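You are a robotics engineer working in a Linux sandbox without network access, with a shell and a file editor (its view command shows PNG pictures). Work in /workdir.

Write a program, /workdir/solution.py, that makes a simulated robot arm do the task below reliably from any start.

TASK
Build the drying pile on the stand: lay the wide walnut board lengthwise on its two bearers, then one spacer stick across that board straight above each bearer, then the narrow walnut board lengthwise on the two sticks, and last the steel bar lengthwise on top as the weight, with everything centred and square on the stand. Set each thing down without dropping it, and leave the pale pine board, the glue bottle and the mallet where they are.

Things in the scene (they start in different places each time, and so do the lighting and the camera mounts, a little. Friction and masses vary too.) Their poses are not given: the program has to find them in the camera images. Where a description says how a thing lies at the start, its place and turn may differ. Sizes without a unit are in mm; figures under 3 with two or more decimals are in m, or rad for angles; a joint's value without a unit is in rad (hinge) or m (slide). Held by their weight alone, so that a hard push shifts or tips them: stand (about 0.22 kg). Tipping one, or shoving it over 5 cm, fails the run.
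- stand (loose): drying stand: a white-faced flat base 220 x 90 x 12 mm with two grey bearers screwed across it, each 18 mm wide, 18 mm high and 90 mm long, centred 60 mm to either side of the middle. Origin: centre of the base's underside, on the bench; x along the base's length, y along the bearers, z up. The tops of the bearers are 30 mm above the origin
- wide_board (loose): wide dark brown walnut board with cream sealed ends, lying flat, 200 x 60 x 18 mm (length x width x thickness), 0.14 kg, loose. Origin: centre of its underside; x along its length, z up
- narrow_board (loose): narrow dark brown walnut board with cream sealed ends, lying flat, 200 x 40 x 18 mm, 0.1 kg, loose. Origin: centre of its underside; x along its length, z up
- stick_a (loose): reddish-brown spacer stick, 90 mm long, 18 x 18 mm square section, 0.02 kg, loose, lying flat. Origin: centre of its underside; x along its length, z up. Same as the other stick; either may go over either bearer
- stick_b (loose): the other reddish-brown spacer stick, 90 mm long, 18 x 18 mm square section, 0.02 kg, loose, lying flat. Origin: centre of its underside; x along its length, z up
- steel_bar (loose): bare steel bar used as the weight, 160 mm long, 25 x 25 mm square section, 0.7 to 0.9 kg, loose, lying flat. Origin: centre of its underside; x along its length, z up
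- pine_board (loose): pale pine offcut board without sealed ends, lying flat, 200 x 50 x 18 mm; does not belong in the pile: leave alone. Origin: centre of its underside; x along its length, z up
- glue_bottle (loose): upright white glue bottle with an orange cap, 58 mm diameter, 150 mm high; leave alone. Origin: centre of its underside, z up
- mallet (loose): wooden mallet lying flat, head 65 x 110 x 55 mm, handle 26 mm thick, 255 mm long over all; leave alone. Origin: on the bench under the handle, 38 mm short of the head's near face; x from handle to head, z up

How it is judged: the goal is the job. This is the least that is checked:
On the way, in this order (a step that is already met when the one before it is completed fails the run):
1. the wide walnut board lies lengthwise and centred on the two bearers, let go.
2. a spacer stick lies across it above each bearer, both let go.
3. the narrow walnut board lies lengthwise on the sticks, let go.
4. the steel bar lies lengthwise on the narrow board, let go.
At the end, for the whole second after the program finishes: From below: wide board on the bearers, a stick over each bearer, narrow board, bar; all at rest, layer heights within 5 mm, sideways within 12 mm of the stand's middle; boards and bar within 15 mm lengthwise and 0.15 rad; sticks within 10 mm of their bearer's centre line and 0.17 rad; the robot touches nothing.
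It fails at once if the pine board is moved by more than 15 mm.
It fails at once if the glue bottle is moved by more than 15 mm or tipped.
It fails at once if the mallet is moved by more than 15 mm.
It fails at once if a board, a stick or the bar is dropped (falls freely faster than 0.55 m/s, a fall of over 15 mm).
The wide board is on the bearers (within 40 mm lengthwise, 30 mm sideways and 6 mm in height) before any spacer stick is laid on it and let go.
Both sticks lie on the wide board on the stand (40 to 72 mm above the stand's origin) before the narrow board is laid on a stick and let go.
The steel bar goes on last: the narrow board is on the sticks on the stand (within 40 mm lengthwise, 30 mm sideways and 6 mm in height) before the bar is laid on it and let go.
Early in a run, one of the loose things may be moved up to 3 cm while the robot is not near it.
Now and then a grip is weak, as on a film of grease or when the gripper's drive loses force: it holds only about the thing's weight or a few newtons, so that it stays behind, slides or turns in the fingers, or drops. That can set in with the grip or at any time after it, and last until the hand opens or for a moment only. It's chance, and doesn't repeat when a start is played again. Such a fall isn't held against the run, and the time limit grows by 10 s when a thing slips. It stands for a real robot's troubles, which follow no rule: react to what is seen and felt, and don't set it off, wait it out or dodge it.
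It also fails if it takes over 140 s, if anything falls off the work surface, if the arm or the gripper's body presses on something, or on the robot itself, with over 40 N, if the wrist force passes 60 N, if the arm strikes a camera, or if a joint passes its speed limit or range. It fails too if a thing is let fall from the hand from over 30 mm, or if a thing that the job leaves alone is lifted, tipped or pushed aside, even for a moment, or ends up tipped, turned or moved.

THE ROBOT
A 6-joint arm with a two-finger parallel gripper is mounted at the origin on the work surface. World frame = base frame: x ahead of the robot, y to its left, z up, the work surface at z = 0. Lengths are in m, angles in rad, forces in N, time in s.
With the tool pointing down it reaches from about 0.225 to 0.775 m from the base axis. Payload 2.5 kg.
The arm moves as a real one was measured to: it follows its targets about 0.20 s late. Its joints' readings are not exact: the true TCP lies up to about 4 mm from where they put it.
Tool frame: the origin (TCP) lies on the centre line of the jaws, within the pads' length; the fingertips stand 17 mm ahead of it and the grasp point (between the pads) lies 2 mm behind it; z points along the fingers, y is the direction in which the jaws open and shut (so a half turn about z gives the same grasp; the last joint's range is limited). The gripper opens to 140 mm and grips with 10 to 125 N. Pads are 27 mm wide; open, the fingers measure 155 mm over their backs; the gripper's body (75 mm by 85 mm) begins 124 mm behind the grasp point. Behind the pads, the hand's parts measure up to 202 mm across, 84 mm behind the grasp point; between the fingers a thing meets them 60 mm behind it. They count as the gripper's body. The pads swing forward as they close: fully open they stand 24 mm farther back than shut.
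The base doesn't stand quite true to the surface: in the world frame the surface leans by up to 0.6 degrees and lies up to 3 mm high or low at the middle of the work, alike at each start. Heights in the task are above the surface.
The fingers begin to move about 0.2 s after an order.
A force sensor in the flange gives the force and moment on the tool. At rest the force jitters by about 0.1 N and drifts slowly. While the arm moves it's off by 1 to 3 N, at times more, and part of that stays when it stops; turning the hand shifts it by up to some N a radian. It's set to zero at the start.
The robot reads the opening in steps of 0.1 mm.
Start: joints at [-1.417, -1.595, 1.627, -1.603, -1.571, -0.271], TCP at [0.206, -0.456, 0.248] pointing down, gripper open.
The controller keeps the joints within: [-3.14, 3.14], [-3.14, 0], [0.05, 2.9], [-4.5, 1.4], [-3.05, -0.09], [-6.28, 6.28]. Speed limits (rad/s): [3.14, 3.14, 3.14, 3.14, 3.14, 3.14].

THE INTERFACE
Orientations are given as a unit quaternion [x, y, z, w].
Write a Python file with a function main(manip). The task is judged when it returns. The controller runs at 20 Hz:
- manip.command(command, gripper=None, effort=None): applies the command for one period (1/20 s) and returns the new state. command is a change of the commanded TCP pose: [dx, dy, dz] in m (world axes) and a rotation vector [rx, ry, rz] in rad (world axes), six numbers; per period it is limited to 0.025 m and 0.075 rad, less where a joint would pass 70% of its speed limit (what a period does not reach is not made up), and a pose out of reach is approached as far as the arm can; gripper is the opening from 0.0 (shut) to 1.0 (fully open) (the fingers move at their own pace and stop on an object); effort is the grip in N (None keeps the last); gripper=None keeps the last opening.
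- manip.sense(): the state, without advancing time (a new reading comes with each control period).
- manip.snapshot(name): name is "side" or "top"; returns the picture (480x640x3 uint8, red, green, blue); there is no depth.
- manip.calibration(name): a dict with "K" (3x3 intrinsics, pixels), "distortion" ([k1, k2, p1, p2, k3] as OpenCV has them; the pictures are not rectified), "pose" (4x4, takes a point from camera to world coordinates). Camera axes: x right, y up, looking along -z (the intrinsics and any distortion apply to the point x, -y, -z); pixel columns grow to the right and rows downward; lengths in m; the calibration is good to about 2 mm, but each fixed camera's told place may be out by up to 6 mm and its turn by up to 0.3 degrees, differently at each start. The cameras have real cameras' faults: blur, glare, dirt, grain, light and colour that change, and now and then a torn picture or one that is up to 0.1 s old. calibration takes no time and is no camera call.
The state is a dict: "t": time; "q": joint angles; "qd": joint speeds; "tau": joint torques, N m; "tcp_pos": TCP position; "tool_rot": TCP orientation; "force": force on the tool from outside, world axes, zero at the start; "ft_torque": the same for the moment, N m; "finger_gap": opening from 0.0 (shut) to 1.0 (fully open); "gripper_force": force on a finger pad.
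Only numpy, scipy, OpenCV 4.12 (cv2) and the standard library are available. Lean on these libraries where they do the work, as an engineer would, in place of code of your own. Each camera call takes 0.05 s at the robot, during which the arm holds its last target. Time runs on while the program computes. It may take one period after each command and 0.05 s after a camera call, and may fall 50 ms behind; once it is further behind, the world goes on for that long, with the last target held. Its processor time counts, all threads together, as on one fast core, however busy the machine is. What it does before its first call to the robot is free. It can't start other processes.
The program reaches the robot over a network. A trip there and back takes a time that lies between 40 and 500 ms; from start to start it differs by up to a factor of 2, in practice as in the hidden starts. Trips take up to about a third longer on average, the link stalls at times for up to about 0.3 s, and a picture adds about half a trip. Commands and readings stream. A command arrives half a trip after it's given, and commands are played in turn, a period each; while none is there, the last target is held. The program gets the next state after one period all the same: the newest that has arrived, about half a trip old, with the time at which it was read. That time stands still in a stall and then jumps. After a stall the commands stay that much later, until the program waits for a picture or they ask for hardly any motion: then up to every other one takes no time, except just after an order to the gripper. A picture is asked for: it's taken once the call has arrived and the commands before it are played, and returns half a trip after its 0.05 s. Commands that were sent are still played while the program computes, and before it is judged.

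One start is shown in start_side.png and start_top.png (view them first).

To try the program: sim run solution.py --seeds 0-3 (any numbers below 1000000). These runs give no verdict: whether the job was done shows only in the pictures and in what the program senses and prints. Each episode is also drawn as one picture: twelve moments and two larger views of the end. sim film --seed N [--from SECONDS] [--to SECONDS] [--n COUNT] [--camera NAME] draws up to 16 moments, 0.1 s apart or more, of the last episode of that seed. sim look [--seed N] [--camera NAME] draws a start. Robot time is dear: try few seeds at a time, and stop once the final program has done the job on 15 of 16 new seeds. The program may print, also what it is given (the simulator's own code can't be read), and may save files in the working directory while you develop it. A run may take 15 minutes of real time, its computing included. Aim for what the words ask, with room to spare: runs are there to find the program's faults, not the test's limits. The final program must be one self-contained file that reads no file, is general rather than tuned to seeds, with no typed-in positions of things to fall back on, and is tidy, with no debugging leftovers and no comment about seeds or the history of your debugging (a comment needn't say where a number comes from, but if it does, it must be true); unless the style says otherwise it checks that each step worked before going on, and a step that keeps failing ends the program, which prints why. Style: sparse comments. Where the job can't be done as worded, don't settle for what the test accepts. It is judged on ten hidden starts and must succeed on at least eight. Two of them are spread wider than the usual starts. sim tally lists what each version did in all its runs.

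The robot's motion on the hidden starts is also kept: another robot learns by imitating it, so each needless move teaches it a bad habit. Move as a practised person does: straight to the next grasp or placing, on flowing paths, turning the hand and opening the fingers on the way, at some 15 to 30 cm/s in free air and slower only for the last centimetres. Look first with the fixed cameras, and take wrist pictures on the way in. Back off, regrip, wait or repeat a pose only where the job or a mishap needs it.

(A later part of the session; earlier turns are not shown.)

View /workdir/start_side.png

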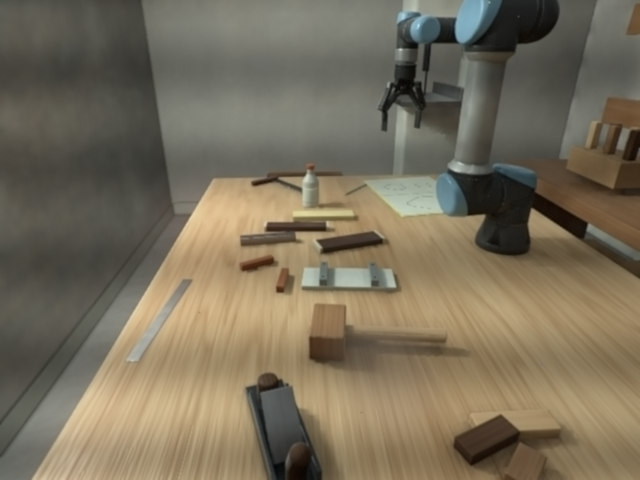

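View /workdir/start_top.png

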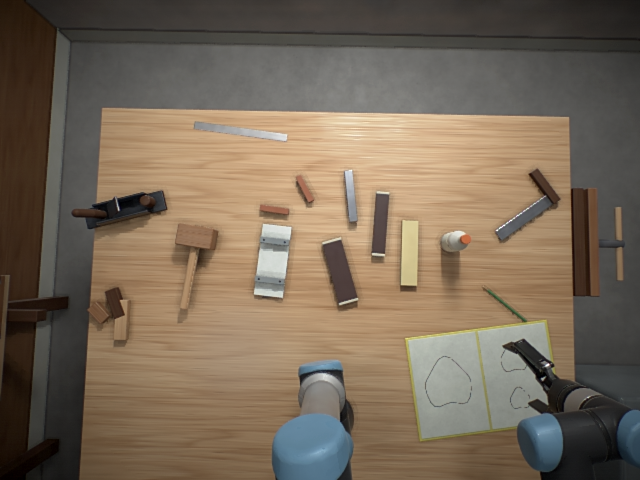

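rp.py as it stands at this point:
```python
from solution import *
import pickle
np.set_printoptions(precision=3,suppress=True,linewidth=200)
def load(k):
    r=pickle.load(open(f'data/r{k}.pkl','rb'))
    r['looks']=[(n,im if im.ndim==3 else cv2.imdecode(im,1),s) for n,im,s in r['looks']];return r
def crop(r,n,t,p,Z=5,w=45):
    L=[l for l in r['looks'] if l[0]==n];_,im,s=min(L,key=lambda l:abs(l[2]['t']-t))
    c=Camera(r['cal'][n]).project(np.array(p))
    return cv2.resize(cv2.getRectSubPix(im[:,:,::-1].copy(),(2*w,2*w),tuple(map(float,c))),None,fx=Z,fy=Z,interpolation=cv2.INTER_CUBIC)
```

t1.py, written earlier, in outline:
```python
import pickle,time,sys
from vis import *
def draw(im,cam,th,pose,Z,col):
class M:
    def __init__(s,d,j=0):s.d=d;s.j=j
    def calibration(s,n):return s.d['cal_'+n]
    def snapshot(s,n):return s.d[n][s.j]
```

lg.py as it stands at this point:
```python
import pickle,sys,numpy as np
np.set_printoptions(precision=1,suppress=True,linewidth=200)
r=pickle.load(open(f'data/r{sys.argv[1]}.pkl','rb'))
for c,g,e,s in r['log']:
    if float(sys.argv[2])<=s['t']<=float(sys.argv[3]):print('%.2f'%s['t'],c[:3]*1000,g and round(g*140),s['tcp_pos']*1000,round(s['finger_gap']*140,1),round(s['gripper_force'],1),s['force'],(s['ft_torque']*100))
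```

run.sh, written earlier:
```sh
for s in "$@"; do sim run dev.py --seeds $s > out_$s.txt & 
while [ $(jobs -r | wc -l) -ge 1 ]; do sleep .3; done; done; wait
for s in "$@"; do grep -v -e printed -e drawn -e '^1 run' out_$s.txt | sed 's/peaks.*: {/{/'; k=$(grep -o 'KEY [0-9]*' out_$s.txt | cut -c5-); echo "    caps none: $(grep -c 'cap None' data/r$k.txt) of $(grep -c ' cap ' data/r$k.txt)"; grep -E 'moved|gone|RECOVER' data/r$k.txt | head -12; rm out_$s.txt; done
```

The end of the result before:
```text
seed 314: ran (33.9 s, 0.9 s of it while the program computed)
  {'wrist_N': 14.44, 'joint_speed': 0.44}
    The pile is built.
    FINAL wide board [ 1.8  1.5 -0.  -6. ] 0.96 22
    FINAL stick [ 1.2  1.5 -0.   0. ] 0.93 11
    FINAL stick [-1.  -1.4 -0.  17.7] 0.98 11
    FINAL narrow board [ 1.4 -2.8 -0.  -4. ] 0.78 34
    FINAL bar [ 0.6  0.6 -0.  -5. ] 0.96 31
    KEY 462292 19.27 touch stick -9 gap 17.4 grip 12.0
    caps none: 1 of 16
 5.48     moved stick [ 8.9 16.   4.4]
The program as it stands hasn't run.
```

```bash
cd /workdir && sim tally | tail -3; python3 - <<'E'
from rp import *
from t1 import M
r=load(462292)
L=r['looks'][:2];d={n:[im] for n,im,s in L};d['s']=L[1][2];d['cal_top']=r['cal']['top'];d['cal_side']=r['cal']['side']
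S=Scene(M(d));S.survey();m=S.mallet;print(m.pose,m.distance(S.parts[0].footprint(S.parts[0].pose)).min())
p=m.pose[:3]+rotation(m.pose)@[0,.1,0]
cv2.imwrite('pics/m0.png',np.vstack([np.hstack([crop(r,n,t,p,Z,w) for t in(0,40)]) for n,Z,w in(('top',6,50),('side',3,100))]))
E
python3 lg.py 462292 5.6 7; python3 lg.py 462292 18.4 19.8
```

View /workdir/pics/m0.png

```text
version 14, solution.py: 16 runs, on seeds 300-315; peak wrist force 31 N, highest fall 1 mm, largest shift of a thing to be left alone 11 mm
version 15, dev.py: 1 runs, on seeds 314; peak wrist force 14 N, highest fall 0 mm, largest shift of a thing to be left alone 0 mm
The program as it stands hasn't run.
[ 0.535  0.459 -0.002  1.67   0.     0.   ] -0.002887158155423928
5.64 [ 0.  -0.3  0.1] None [406.7 339.6  17.5] 59.5 12.9 [-1.  -1.8  8.8] [-54.6  91.    1.5]
5.69 [ 0.  -2.   0.3] None [406.7 339.6  17.5] 59.5 13.0 [-0.8 -1.7  9.3] [-57.2  96.6   0.5]
5.74 [ 0.  -3.7  0.6] None [406.7 339.6  17.5] 59.5 13.0 [-1.  -1.6  9.4] [-55.3  99.6  -0.3]
5.79 [ 0.  -3.7  0.6] None [406.8 339.5  17.5] 59.5 12.9 [-0.6 -0.4  7.7] [-9.9 77.1 -0.2]
5.84 [ 0.  -2.   0.3] None [406.8 339.1  17.5] 59.5 12.5 [1.1 1.9 3.5] [41.7 12.  -0.7]
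5.89 [ 0.  -0.3  0.1] None [406.7 337.8  17.6] 59.5 12.3 [0.7 0.3 1. ] [18.8  6.   1. ]
5.94 [0.  0.  0.2] None [406.4 335.7  17.6] 59.5 12.3 [ 0.6 -1.  -1.5] [1.6 8.  0.7]
5.99 [0.  0.  1.4] None [406.4 333.4  17.9] 59.5 12.3 [ 0.9 -0.4 -1.7] [-4.3  4.7  0.5]
6.03 [0.  0.  3.5] None [406.5 331.8  18.2] 59.5 12.3 [ 0.7 -0.4 -2. ] [-5.3  1.5 -0.3]
6.08 [0. 0. 6.] None [406.5 330.3  18.5] 59.5 12.3 [ 0.6 -0.3 -2.1] [-5.8  0.9  1.3]
6.14 [0.  0.  8.2] None [406.4 329.1  19. ] 59.5 12.3 [ 0.9 -0.2 -2.6] [-4.5  2.6 -0.7]
6.19 [0.  0.  9.5] None [406.3 328.4  20.2] 59.5 12.3 [ 0.5 -0.3 -2.3] [-3.   4.2 -0.2]
6.24 [ 0.  -0.   9.8] None [406.3 328.   22.6] 59.5 12.3 [ 0.1 -0.2 -3.1] [-2.3  4.8  0.1]
6.29 [ 0.1 -0.4  9.8] None [406.2 327.7  26.5] 59.5 12.3 [ 0.8 -0.2 -2.6] [-2.4  4.5 -0.1]
6.34 [ 0.3 -1.6  9.2] None [406.3 327.6  32. ] 59.5 12.3 [ 0.9 -0.4 -2.8] [-0.2  4.3  0.2]
6.39 [ 0.5 -3.4  7.5] None [406.4 327.6  39. ] 59.5 12.3 [-0.2  0.2 -2. ] [1.2 2.9 0.9]
6.44 [ 0.9 -5.6  5.2] None [406.6 327.5  47. ] 59.5 12.3 [ 0.6 -0.3 -1.8] [3.1 4.4 0.4]
6.49 [ 1.3 -8.   2.8] None [406.8 327.1  55.5] 59.5 12.3 [-0.4  0.6 -1.1] [ 6.6  4.5 -1. ]
6.54 [  1.6 -10.3   0.9] None [407.1 325.9  64. ] 59.5 12.3 [ 0.4  0.4 -2.2] [11.6  5.6 -0.5]
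6.59 [  1.9 -12.2   0.1] None [407.6 323.7  71.9] 59.5 12.3 [ 0.5  0.9 -1.4] [14.2  6.1 -1.2]
6.64 [  2.2 -13.5   0. ] None [408.3 319.9  78.5] 59.5 12.3 [ 0.4  1.8 -1. ] [16.2  6.9 -1.5]
6.69 [  2.2 -14.    0. ] None [409.2 314.2  83.6] 59.5 12.3 [ 1.2  0.3 -0.3] [19.4  7.8 -0.1]
6.74 [  2.3 -14.1   0. ] None [410.4 306.6  87. ] 59.5 12.3 [ 0.8  0.8 -1.2] [17.   8.1 -1.6]
6.79 [  2.3 -14.1   0. ] None [411.9 297.2  89.4] 59.5 12.3 [ 1.5  0.7 -0. ] [15.   8.9  1.1]
6.84 [  2.3 -14.1   0. ] None [413.8 286.3  90.9] 59.5 12.3 [ 1.9  0.8 -0.2] [10.5  8.3  0.4]
6.89 [  2.3 -14.1  -0. ] None [415.8 274.3  91.8] 59.5 12.3 [ 1.9  0.7 -1.9] [7.4 8.1 0.9]
6.94 [  2.3 -14.1   0. ] None [417.9 261.5  92.4] 59.5 12.3 [ 2.4 -0.4 -1.2] [3.6 8.2 0.5]
6.99 [  2.3 -14.1   0. ] None [420.1 248.2  92.7] 59.5 12.3 [ 2.3 -1.  -1.3] [1.  8.4 1.6]
18.42 [0. 0. 0.] None [409.3 -42.   78.9] 17.3 12.0 [ 6.3  4.3 -0.3] [-25.7  32.1   6.2]
18.47 [0. 0. 0.] None [408.  -43.4  75.8] 17.3 12.0 [6.1 4.3 0. ] [-23.   27.3   6.3]
18.52 [0. 0. 0.] None [407.1 -44.3  73.5] 17.3 12.0 [ 6.4  4.2 -0.4] [-22.1  29.5   6. ]
18.57 [0. 0. 0.] None [406.6 -44.9  71.9] 17.3 12.0 [6.9 3.9 0.4] [-19.6  27.1   5.6]
18.62 [0. 0. 0.] None [406.4 -45.2  70.9] 17.3 12.0 [7.2 3.8 0.3] [-17.5  27.8   5.8]
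18.67 [ 0.   0.  -0.3] None [406.1 -45.4  70.2] 17.3 12.0 [7.3 4.  0.4] [-18.5  26.7   4.4]
18.72 [ 0.   0.  -0.6] None [406.  -45.6  69.8] 17.3 12.1 [6.7 4.4 1.8] [-11.7  27.2   6.7]
18.77 [ 0.   0.  -0.5] None [406.  -45.6  69.6] 17.3 11.9 [7.  4.2 2.1] [-5.4 28.7  7. ]
18.82 [ 0.   0.  -0.2] None [406.  -45.7  69.4] 17.3 12.0 [7.  4.6 1.9] [-8.5 26.8  5.8]
18.87 [ 0.   0.  -0.2] None [406.  -45.7  69.2] 17.3 12.1 [7.3 4.  2.1] [-12.2  26.1   6.1]
18.92 [ 0.   0.  -0.3] None [406.  -45.8  68.8] 17.3 12.2 [7.  4.1 1.9] [-16.1  21.9   5.8]
18.97 [ 0.   0.  -0.3] None [406.  -45.8  68.5] 17.3 12.1 [7.1 4.  2. ] [-16.2  19.    5.4]
19.02 [ 0.   0.  -0.3] None [406.  -45.8  68.2] 17.3 12.0 [7.1 4.5 2. ] [-16.4  18.4   6.4]
19.07 [ 0.   0.  -0.3] None [406.  -45.8  67.9] 17.3 12.0 [7.2 4.5 1.8] [-17.5  17.4   7.4]
19.12 [ 0.   0.  -0.3] None [406.  -45.8  67.6] 17.3 12.0 [7.2 4.4 2.1] [-16.3  18.1   4.5]
19.17 [ 0.   0.  -0.3] None [406.  -45.8  67.3] 17.4 12.0 [7.1 4.6 1.9] [-18.2  16.8   6.6]
19.22 [ 0.   0.  -0.3] None [406.  -45.8  67. ] 17.4 12.0 [7.1 4.5 2. ] [-17.8  18.1   5.7]
19.27 [0.  0.  1.7] None [406.  -45.8  66.7] 17.4 12.0 [6.9 3.9 2.3] [-16.3  15.5   5.4]
19.63 [0. 0. 0.] 33 [405.9 -45.8  66.9] 17.4 11.9 [6.3 4.  0.6] [-17.4  23.1   6.4]
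```

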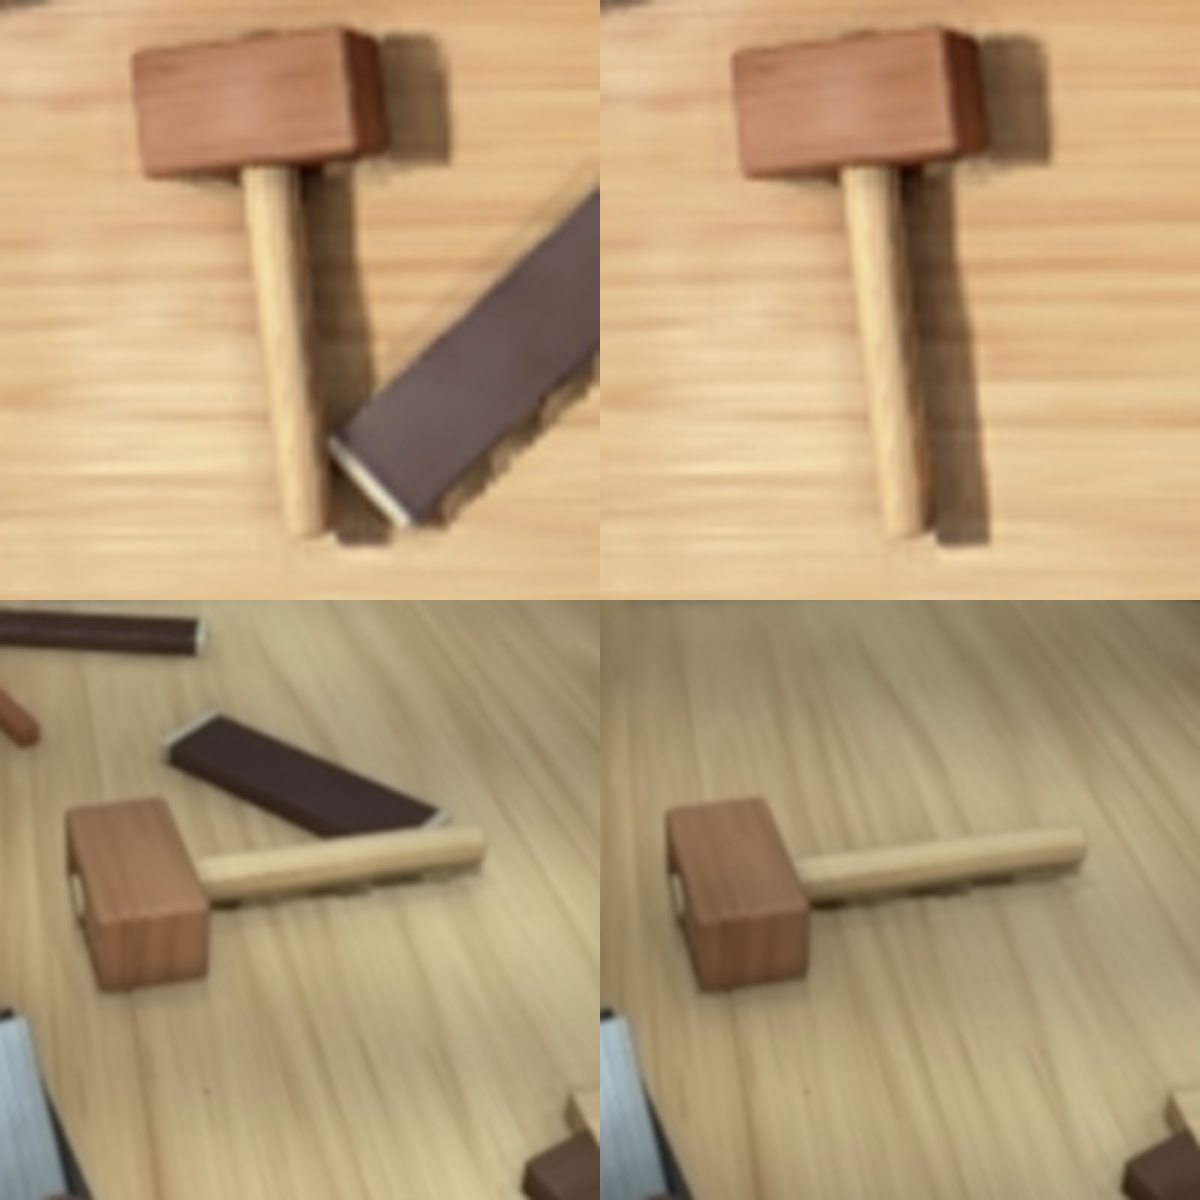

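```bash
cd /workdir && grep -n "dbg\|seed" solution.py; sim run solution.py --seeds 400-407; sim tally | tail -1
```

```text
seed 400: ran (35.89 s, 0.75 s of it while the program computed)
  peaks (forces smoothed over 0.04 s; joint_speed as a share of its limit): {'wrist_N': 18.25, 'joint_speed': 0.52}
  printed:
    The pile is built.
seed 401: ran (29.24 s, 0.74 s of it while the program computed)
  peaks (forces smoothed over 0.04 s; joint_speed as a share of its limit): {'wrist_N': 11.92, 'joint_speed': 0.48}
  printed:
    The pile is built.
seed 402: ran (36.4 s, 0.56 s of it while the program computed)
  peaks (forces smoothed over 0.04 s; joint_speed as a share of its limit): {'wrist_N': 19.98, 'joint_speed': 0.56}
  printed:
    Mishap: the wide board slipped out of the fingers
    Mishap: the narrow board slipped out of the fingers
    The pile is built.
seed 403: ran (29.49 s, 0.64 s of it while the program computed)
  peaks (forces smoothed over 0.04 s; joint_speed as a share of its limit): {'wrist_N': 12.14, 'joint_speed': 0.53}
  printed:
    The pile is built.
seed 404: ran (32.52 s, 0.8 s of it while the program computed)
  peaks (forces smoothed over 0.04 s; joint_speed as a share of its limit): {'wrist_N': 16.13, 'joint_speed': 0.53}
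  printed:
    The pile is built.
seed 405: ran (30.23 s, 0.78 s of it while the program computed)
  peaks (forces smoothed over 0.04 s; joint_speed as a share of its limit): {'wrist_N': 18.71, 'joint_speed': 0.4}
  printed:
    The pile is built.
seed 406: ran (35.1 s, 0.67 s of it while the program computed)
  peaks (forces smoothed over 0.04 s; joint_speed as a share of its limit): {'wrist_N': 15.6, 'joint_speed': 0.43}
  printed:
    Mishap: the narrow board slipped out of the fingers
    The pile is built.
seed 407: ran (30.27 s, 0.62 s of it while the program computed)
  peaks (forces smoothed over 0.04 s; joint_speed as a share of its limit): {'wrist_N': 12.69, 'joint_speed': 0.38}
  printed:
    The pile is built.
seed 400 drawn, picture: /workdir/pics/film_80_400.png
seed 401 drawn, picture: /workdir/pics/film_80_401.png
seed 402 drawn, picture: /workdir/pics/film_80_402.png
seed 403 drawn, picture: /workdir/pics/film_80_403.png
seed 404 drawn, picture: /workdir/pics/film_80_404.png
seed 405 drawn, picture: /workdir/pics/film_80_405.png
seed 406 drawn, picture: /workdir/pics/film_80_406.png
seed 407 drawn, picture: /workdir/pics/film_80_407.png
8 run
version 16, solution.py as it stands: 8 runs, on seeds 400-407; peak wrist force 20 N, highest fall 0 mm, largest shift of a thing to be left alone 0 mm
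```

```bash
cd /workdir && sim run solution.py --seeds 408-415 | grep -v -e drawn -e printed; sim tally | tail -1; python3 - <<'E'
import cv2,glob,numpy as np
o=[]
for s in range(400,416):
    a=cv2.imread(glob.glob(f'pics/film_*_{s}.png')[-1])
    o.append(cv2.putText(cv2.resize(a[800:1000,760:1060],None,fx=1.4,fy=1.4,interpolation=cv2.INTER_CUBIC),str(s),(5,20),0,.7,(255,255,255),2))
cv2.imwrite('pics/m0.png',np.vstack([np.hstack(o[i:i+4]) for i in range(0,16,4)]))
E
```

View /workdir/pics/m0.png

```text
seed 408: ran (31.07 s, 0.78 s of it while the program computed)
  peaks (forces smoothed over 0.04 s; joint_speed as a share of its limit): {'wrist_N': 18.63, 'joint_speed': 0.36}
    The pile is built.
seed 409: ran (33.73 s, 0.74 s of it while the program computed)
  peaks (forces smoothed over 0.04 s; joint_speed as a share of its limit): {'wrist_N': 14.35, 'joint_speed': 0.43}
    The pile is built.
seed 410: ran (40.23 s, 1.02 s of it while the program computed)
  peaks (forces smoothed over 0.04 s; joint_speed as a share of its limit): {'wrist_N': 18.42, 'joint_speed': 0.56}
    Mishap: the wide board slipped out of the fingers
    Mishap: the stick slipped out of the fingers
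    The pile is built.
seed 411: ran (34.7 s, 0.73 s of it while the program computed)
  peaks (forces smoothed over 0.04 s; joint_speed as a share of its limit): {'wrist_N': 13.05, 'joint_speed': 0.46}
    The pile is built.
seed 412: ran (31.24 s, 0.66 s of it while the program computed)
  peaks (forces smoothed over 0.04 s; joint_speed as a share of its limit): {'wrist_N': 14.14, 'joint_speed': 0.54}
    The pile is built.
seed 413: ran (34.53 s, 0.76 s of it while the program computed)
  peaks (forces smoothed over 0.04 s; joint_speed as a share of its limit): {'wrist_N': 17.91, 'joint_speed': 0.56}
    Mishap: the wide board slipped out of the fingers
    The pile is built.
seed 414: ran (37.3 s, 0.57 s of it while the program computed)
  peaks (forces smoothed over 0.04 s; joint_speed as a share of its limit): {'wrist_N': 10.59, 'joint_speed': 0.51}
    Mishap: the stick can't be seen where it was
    Mishap: the bar slipped out of the fingers
    The pile is built.
seed 415: ran (29.86 s, 0.66 s of it while the program computed)
  peaks (forces smoothed over 0.04 s; joint_speed as a share of its limit): {'wrist_N': 15.11, 'joint_speed': 0.48}
    The pile is built.
8 run
version 16, solution.py as it stands: 16 runs, on seeds 400-415; peak wrist force 20 N, highest fall 1 mm, largest shift of a thing to be left alone 4 mm
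```

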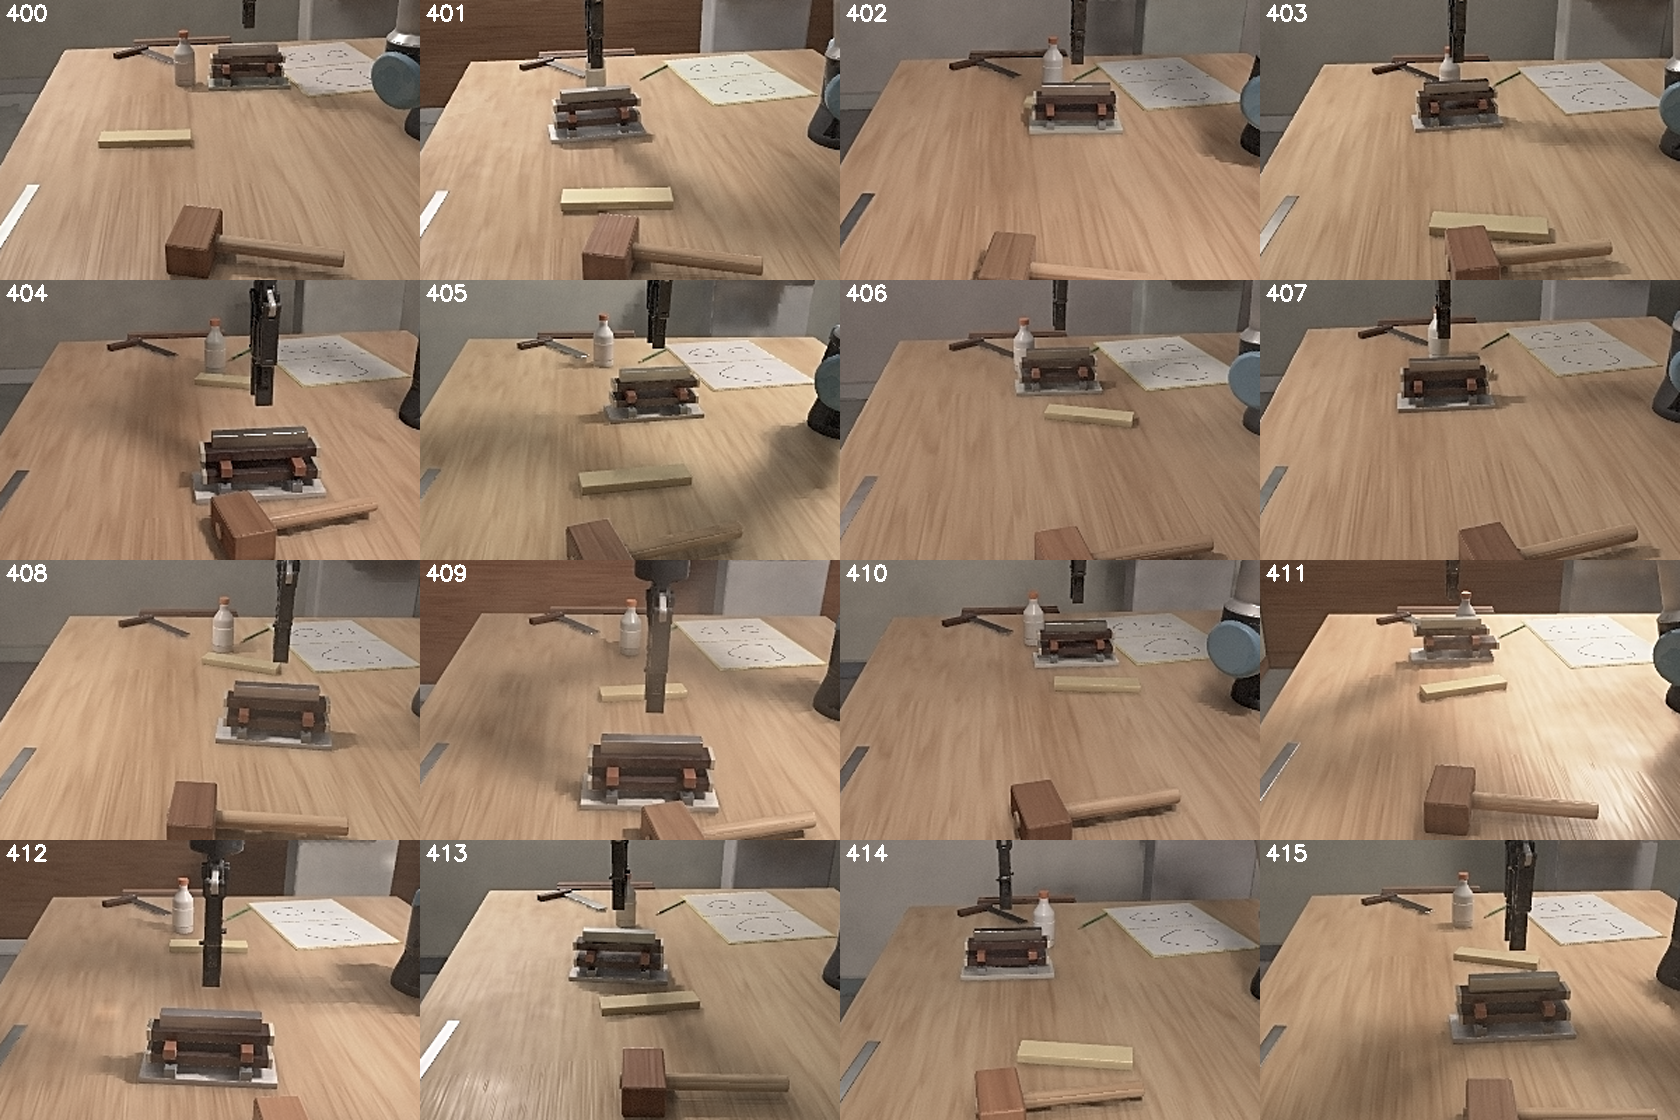

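```bash
cd /workdir && for s in 408 409 410 411 412 413 414 415; do for c in top side; do sim film --seed $s --camera $c --from 0 --to 60 --n 2; done; done > fl.txt; python3 - <<'E'
import cv2,numpy as np
F=[l.split()[-1] for l in open('fl.txt')];o=[]
for k,f in enumerate(F):
    a=cv2.imread(f);g=cv2.cvtColor(a,6);A,B=g[:450,:600],g[:450,600:]
    m=np.dstack([A,B,B]);m=m[150:330,110:490] if k%2==0 else m[130:380,200:480]
    o.append(cv2.putText(cv2.resize(m,(760,360) if k%2==0 else (403,360),interpolation=cv2.INTER_CUBIC),f[-7:-4],(5,20),0,.7,(255,255,255),2))
for j in(0,1):cv2.imwrite(f'pics/m{j}.png',np.vstack([np.hstack(o[i:i+2]) for i in range(8*j,8*j+8,2)]))
E
```

View /workdir/pics/m0.png

View /workdir/pics/m1.png

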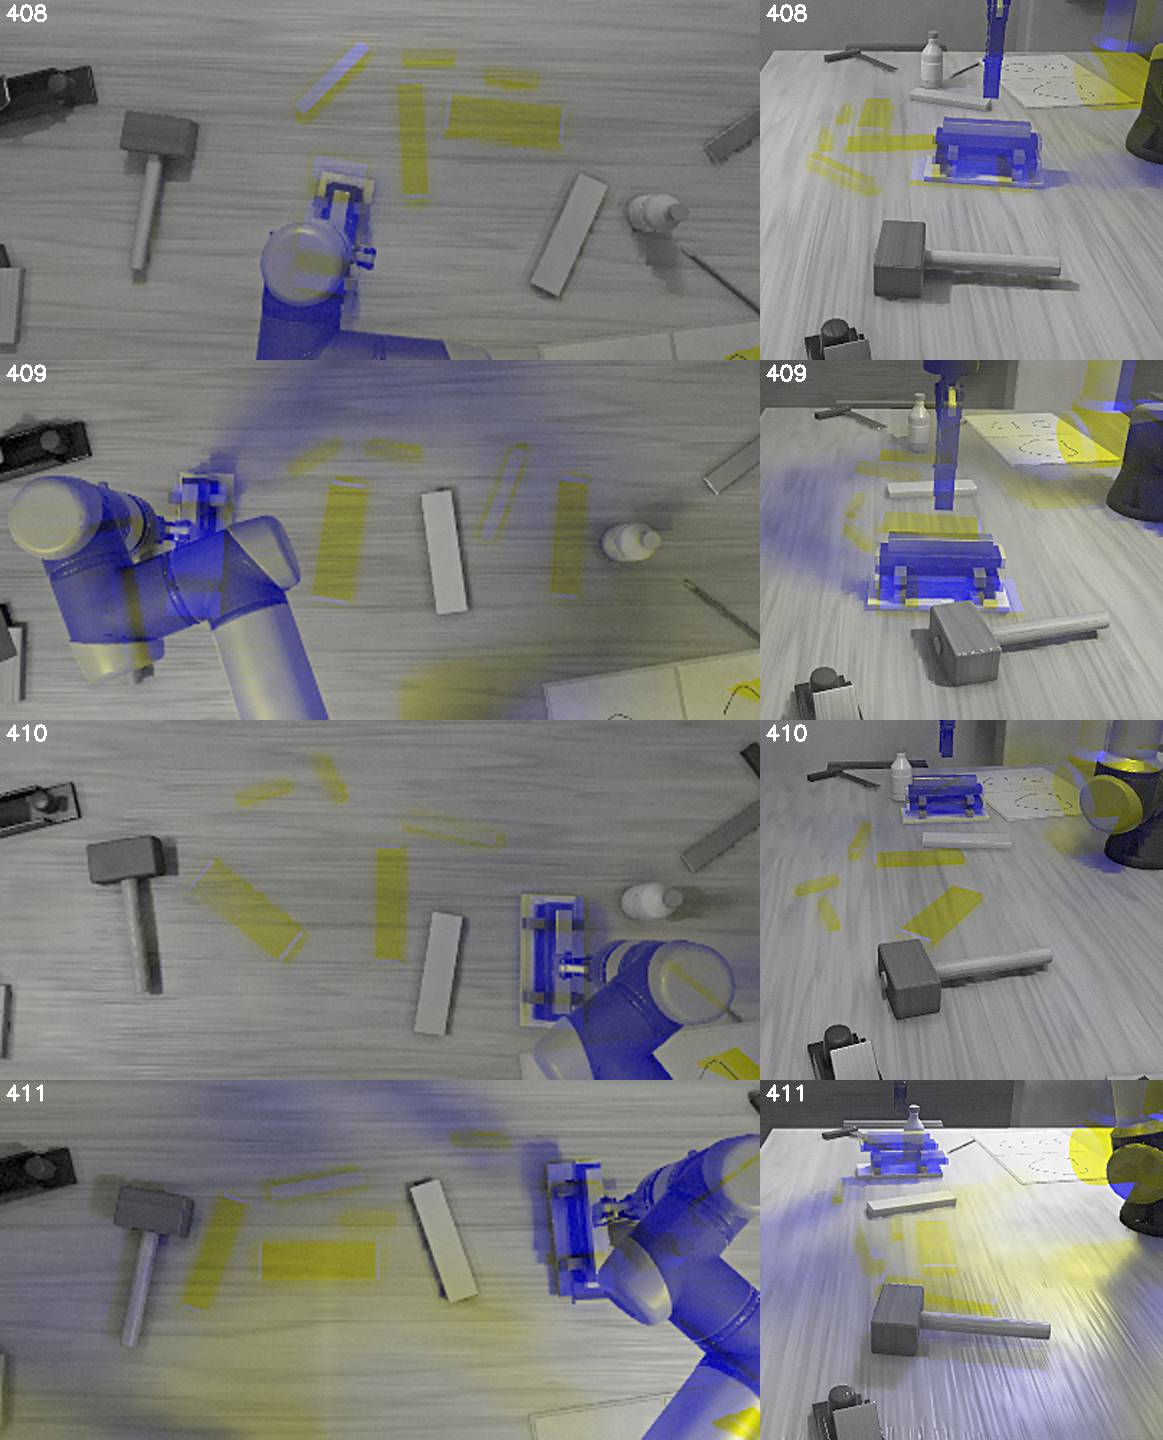

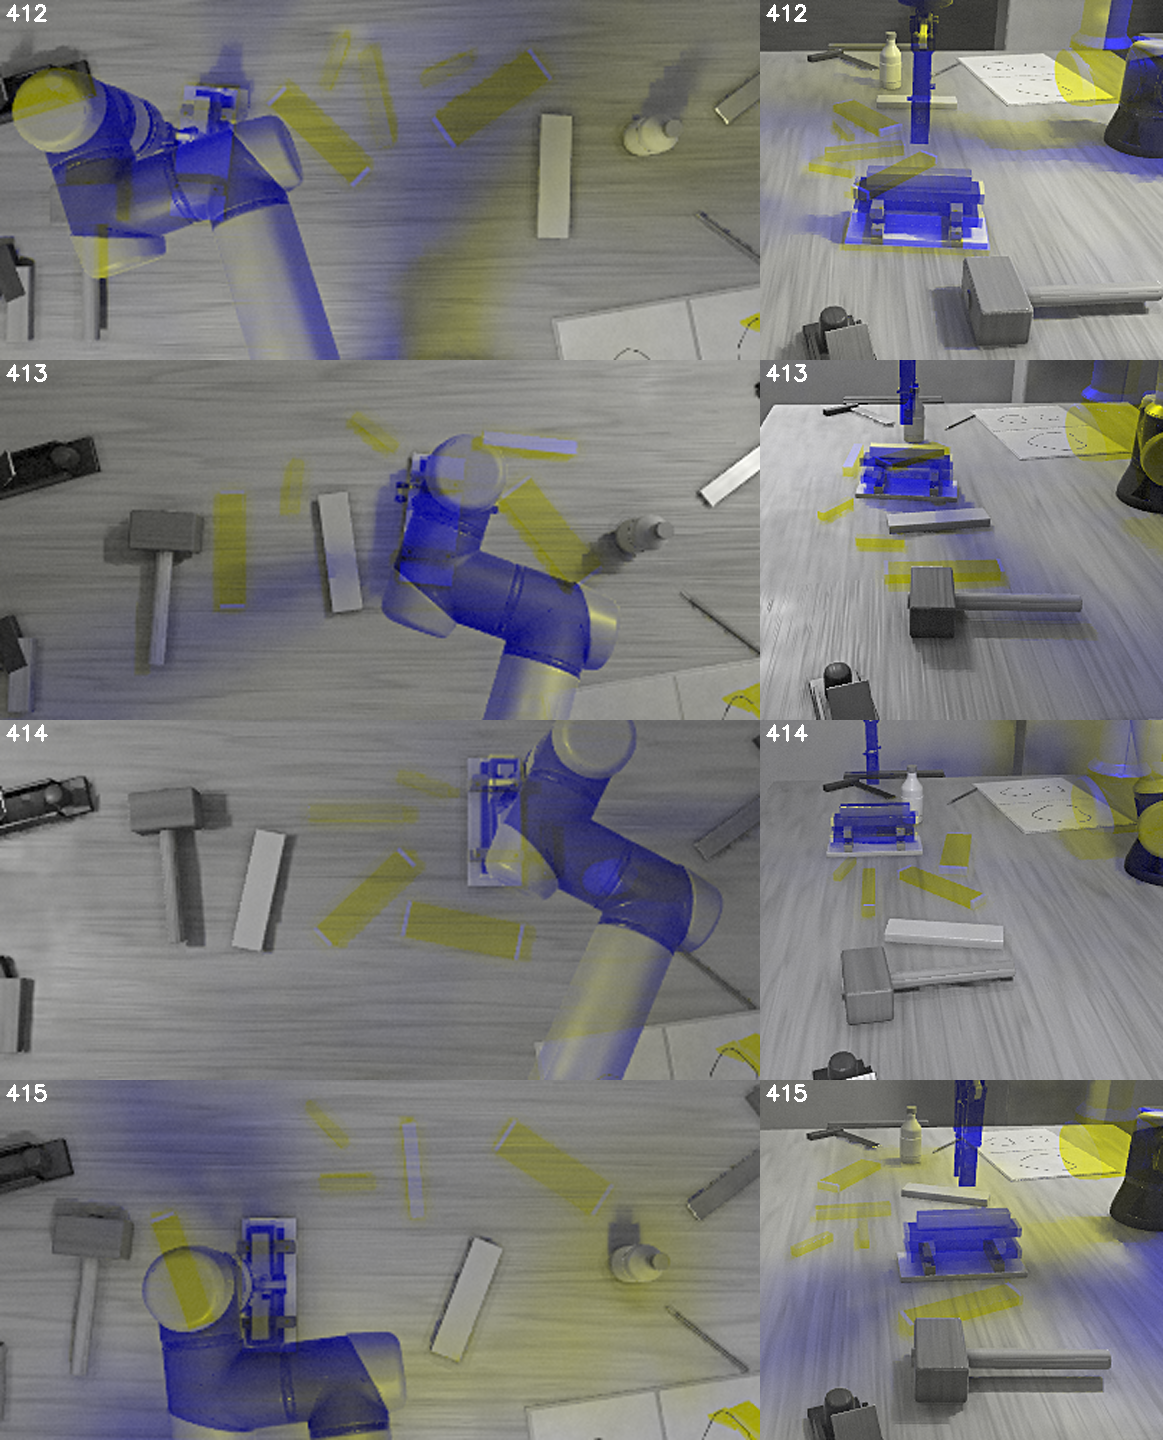

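```bash
cd /workdir && python3 - <<'E'
import cv2,numpy as np
F=[l.split()[-1] for l in open('fl.txt')];o=[]
B={408:(932,60),409:(919,425),410:(902,778),411:(914,1125),412:(891,60),413:(913,415),414:(912,792),415:(911,1135)}
for k,f in enumerate(F[1::2]):
    s=408+k;a=cv2.imread(f);x,y=B[s];x=int((x-760)/1.44+200);y=int((y%360)/1.44+130)
    A,C=a[y-28:y+28,x-18:x+18],a[y-28:y+28,600+x-18:600+x+18]
    o.append(np.vstack([cv2.resize(i,None,fx=5,fy=5,interpolation=cv2.INTER_CUBIC) for i in(A,C,cv2.addWeighted(A,2,C,-2,128))]))
cv2.imwrite('pics/m0.png',np.hstack(o))
E
sim film --seed 411 --camera top --from 0 --to 9 --n 4;sim film --seed 414 --camera top --from 0 --to 15 --n 4
```

View /workdir/pics/m0.png

```text
picture: /workdir/pics/part_23_411.png
picture: /workdir/pics/part_24_414.png
```

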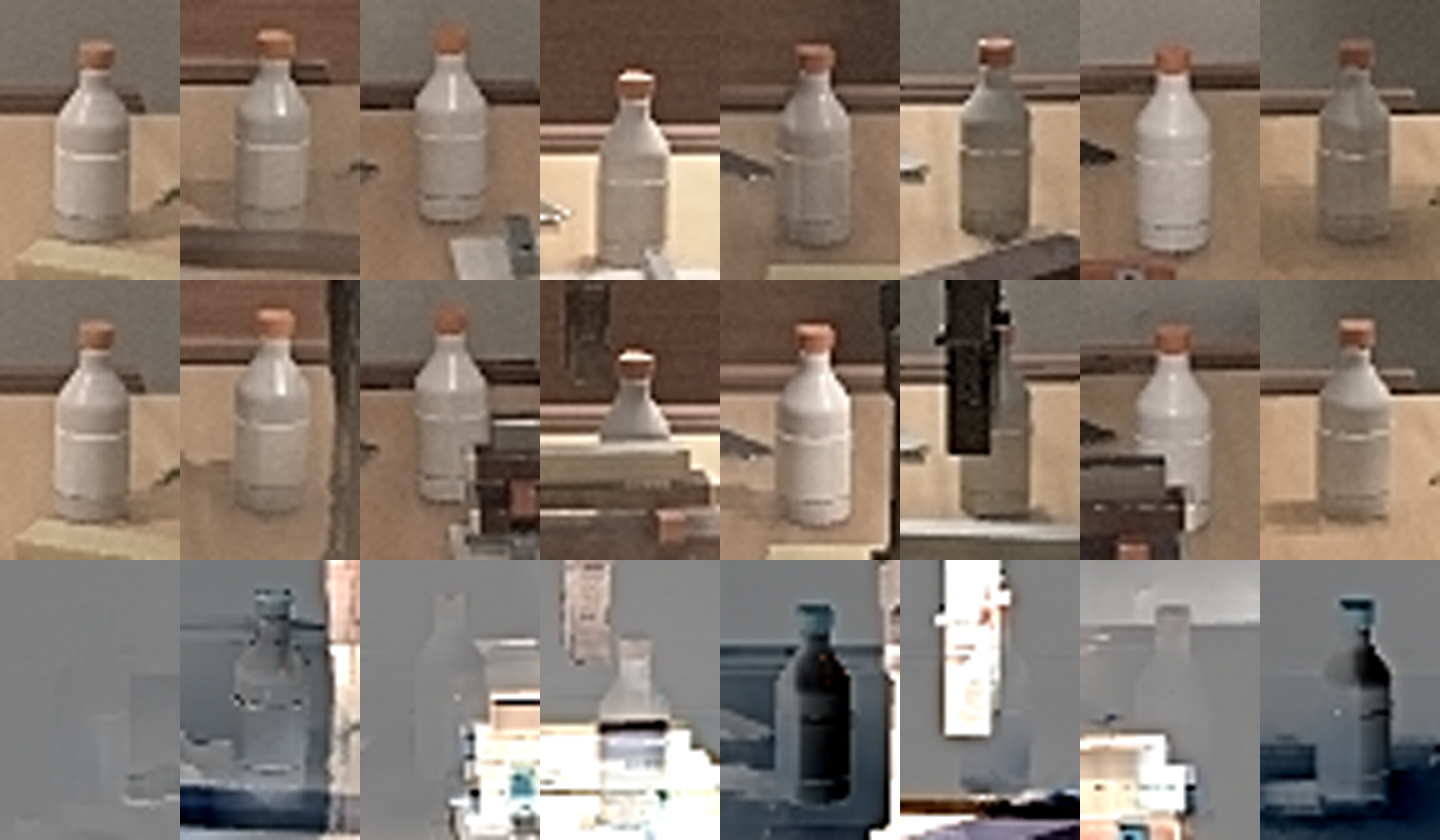

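```bash
cd /workdir && sim film --seed 409 --camera top --from 18 --to 25.5 --n 16; bash run.sh 409; sim tally | tail -2
```

```text
picture: /workdir/pics/part_25_409.png
seed 409: ran (39.11 s, 0.66 s of it while the program computed)
  {'wrist_N': 16.12, 'joint_speed': 0.43}
    Mishap: the wide board slipped out of the fingers
    The pile is built.
    FINAL wide board [0.3 4.9 0.  8. ] 0.87 21
    FINAL stick [0.9 1.9 0.  8.9] 0.78 14
    FINAL stick [  1.1   2.4   0.  -44.4] 0.85 14
    FINAL narrow board [-1.4  4.5  0.  14. ] 0.78 37
    FINAL bar [ 0.2  1.8  0.  -0. ] 0.96 32
    KEY 428415 
    caps none: 1 of 17
 4.66     moved stand [ 18.2 -11.1  -3.6]
 5.32 RECOVER
version 15, dev.py: 2 runs, on seeds 314,409; peak wrist force 16 N, highest fall 0 mm, largest shift of a thing to be left alone 4 mm
version 16, solution.py as it stands: 16 runs, on seeds 400-415; peak wrist force 20 N, highest fall 1 mm, largest shift of a thing to be left alone 4 mm
```

View /workdir/pics/part_25_409.png

```bash
cd /workdir && cat data/r428415.txt | grep -v cap; python3 - <<'E'
from rp import *
from t1 import M
r=load(428415)
print([(k,p) for k,p in r['survey']])
for c,g,e,s in r['log']:
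    if g is not None: print(round(s['t'],2),round(g*140,1),np.array(s['tcp_pos'])*1000)
print([(n,round(s['t'],1)) for n,i,s in r['looks']])
E
```

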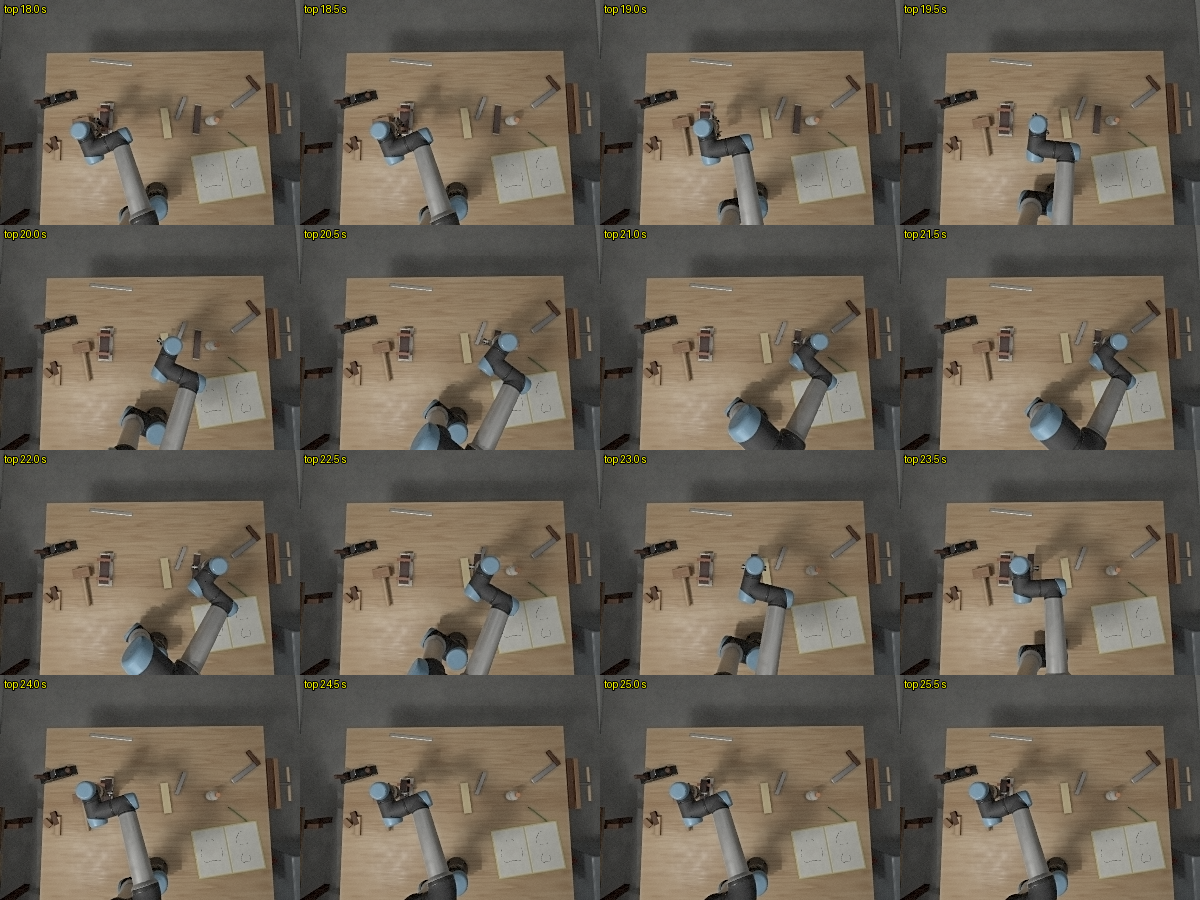

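```text
 0.40 survey []
 4.66     moved stand [ 18.2 -11.1  -3.6]
 5.32 RECOVER
 6.20   -> [('wide board', [0.475, 0.102, -0.0, -0.168, 0.0, 0.0]), ('stick', [0.616, 0.145, -0.001, -1.056, 0.0, 0.0]), ('stick', [0.624, 0.011, -0.001, 1.382, 0.0, 0.0]), ('narrow board', [0.477, -0.278, 0.001, -0.105, 0.0, 0.0]), ('bar', [0.551, -0.169, 0.0, -0.385, 0.0, 0.0])]
10.56 touch wide board 0.2 gap 59.5 grip 13.3
12.99     hidden stick [0. 0. 0.]
15.10 touch stick 0.2 gap 17.3 grip 13.8
20.52 touch stick 0.0 gap 17.3 grip 14.3
27.67 touch narrow board 0.5 gap 39.3 grip 14.1
33.87 touch bar 0.3 gap 24.1 grip 17.7
35.52 end
[('wide board', array([ 0.469,  0.102, -0.   , -0.168,  0.   ,  0.   ])), ('stick', array([ 0.61 ,  0.145, -0.001, -1.056,  0.   ,  0.   ])), ('stick', array([ 0.619,  0.011, -0.001,  1.382,  0.   ,  0.   ])), ('narrow board', array([ 0.472, -0.278,  0.001, -0.104,  0.   ,  0.   ])), ('bar', array([ 0.546, -0.169,  0.   , -0.384,  0.   ,  0.   ])), ('stand', array([ 0.459,  0.338, -0.001, -0.048,  0.   ,  0.   ])), ('pine board', array([ 0.45 , -0.072,  0.   ,  0.115,  0.   ,  0.   ])), ('mallet', array([ 0.459,  0.475, -0.002,  1.771,  0.   ,  0.   ])), ('bottle', array([ 0.464, -0.364,  0.001,  0.   ,  0.   ,  0.   ]))]
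0.55 84.0 [ 206.087 -455.556  248.199]
4.29 0.0 [474.297 102.112  27.501]
5.37 75.0 [475.552 116.79   72.48 ]
6.34 84.0 [475.455 134.123  92.379]
7.19 0.0 [474.833 101.8    27.756]
10.6 75.0 [483.561 327.638  46.745]
11.29 42.0 [482.958 327.384  51.103]
12.7 0.0 [615.197 146.293  29.913]
15.15 33.0 [543.569 324.483  67.701]
15.8 42.0 [542.897 324.307  72.312]
17.51 0.0 [623.832  12.472  30.327]
20.57 33.0 [423.73  330.639  67.951]
21.12 52.0 [423.104 330.424  68.178]
23.82 0.0 [ 477.221 -276.508   30.778]
27.73 55.0 [483.48  327.394  85.201]
28.38 49.0 [482.985 327.241  90.844]
30.68 0.0 [ 550.976 -167.626   30.64 ]
33.92 40.0 [483.099 327.155 103.835]
[('side', 0.1), ('top', 0.2), ('side', 3.2), ('top', 3.4), ('side', 4.4), ('top', 4.6), ('side', 6.1), ('top', 6.2), ('side', 7.3), ('top', 7.5), ('side', 9.2), ('top', 9.3), ('side', 10.7), ('top', 10.9), ('side', 12.8), ('top', 13.0), ('side', 15.3), ('top', 15.5), ('side', 17.6), ('top', 17.8), ('side', 20.7), ('top', 20.9), ('side', 24.0), ('top', 24.1), ('side', 27.9), ('top', 28.0), ('side', 30.8), ('top', 31.0), ('side', 34.1), ('top', 34.2), ('side', 35.1), ('top', 35.5), ('side', 37.6), ('top', 37.7)]
```

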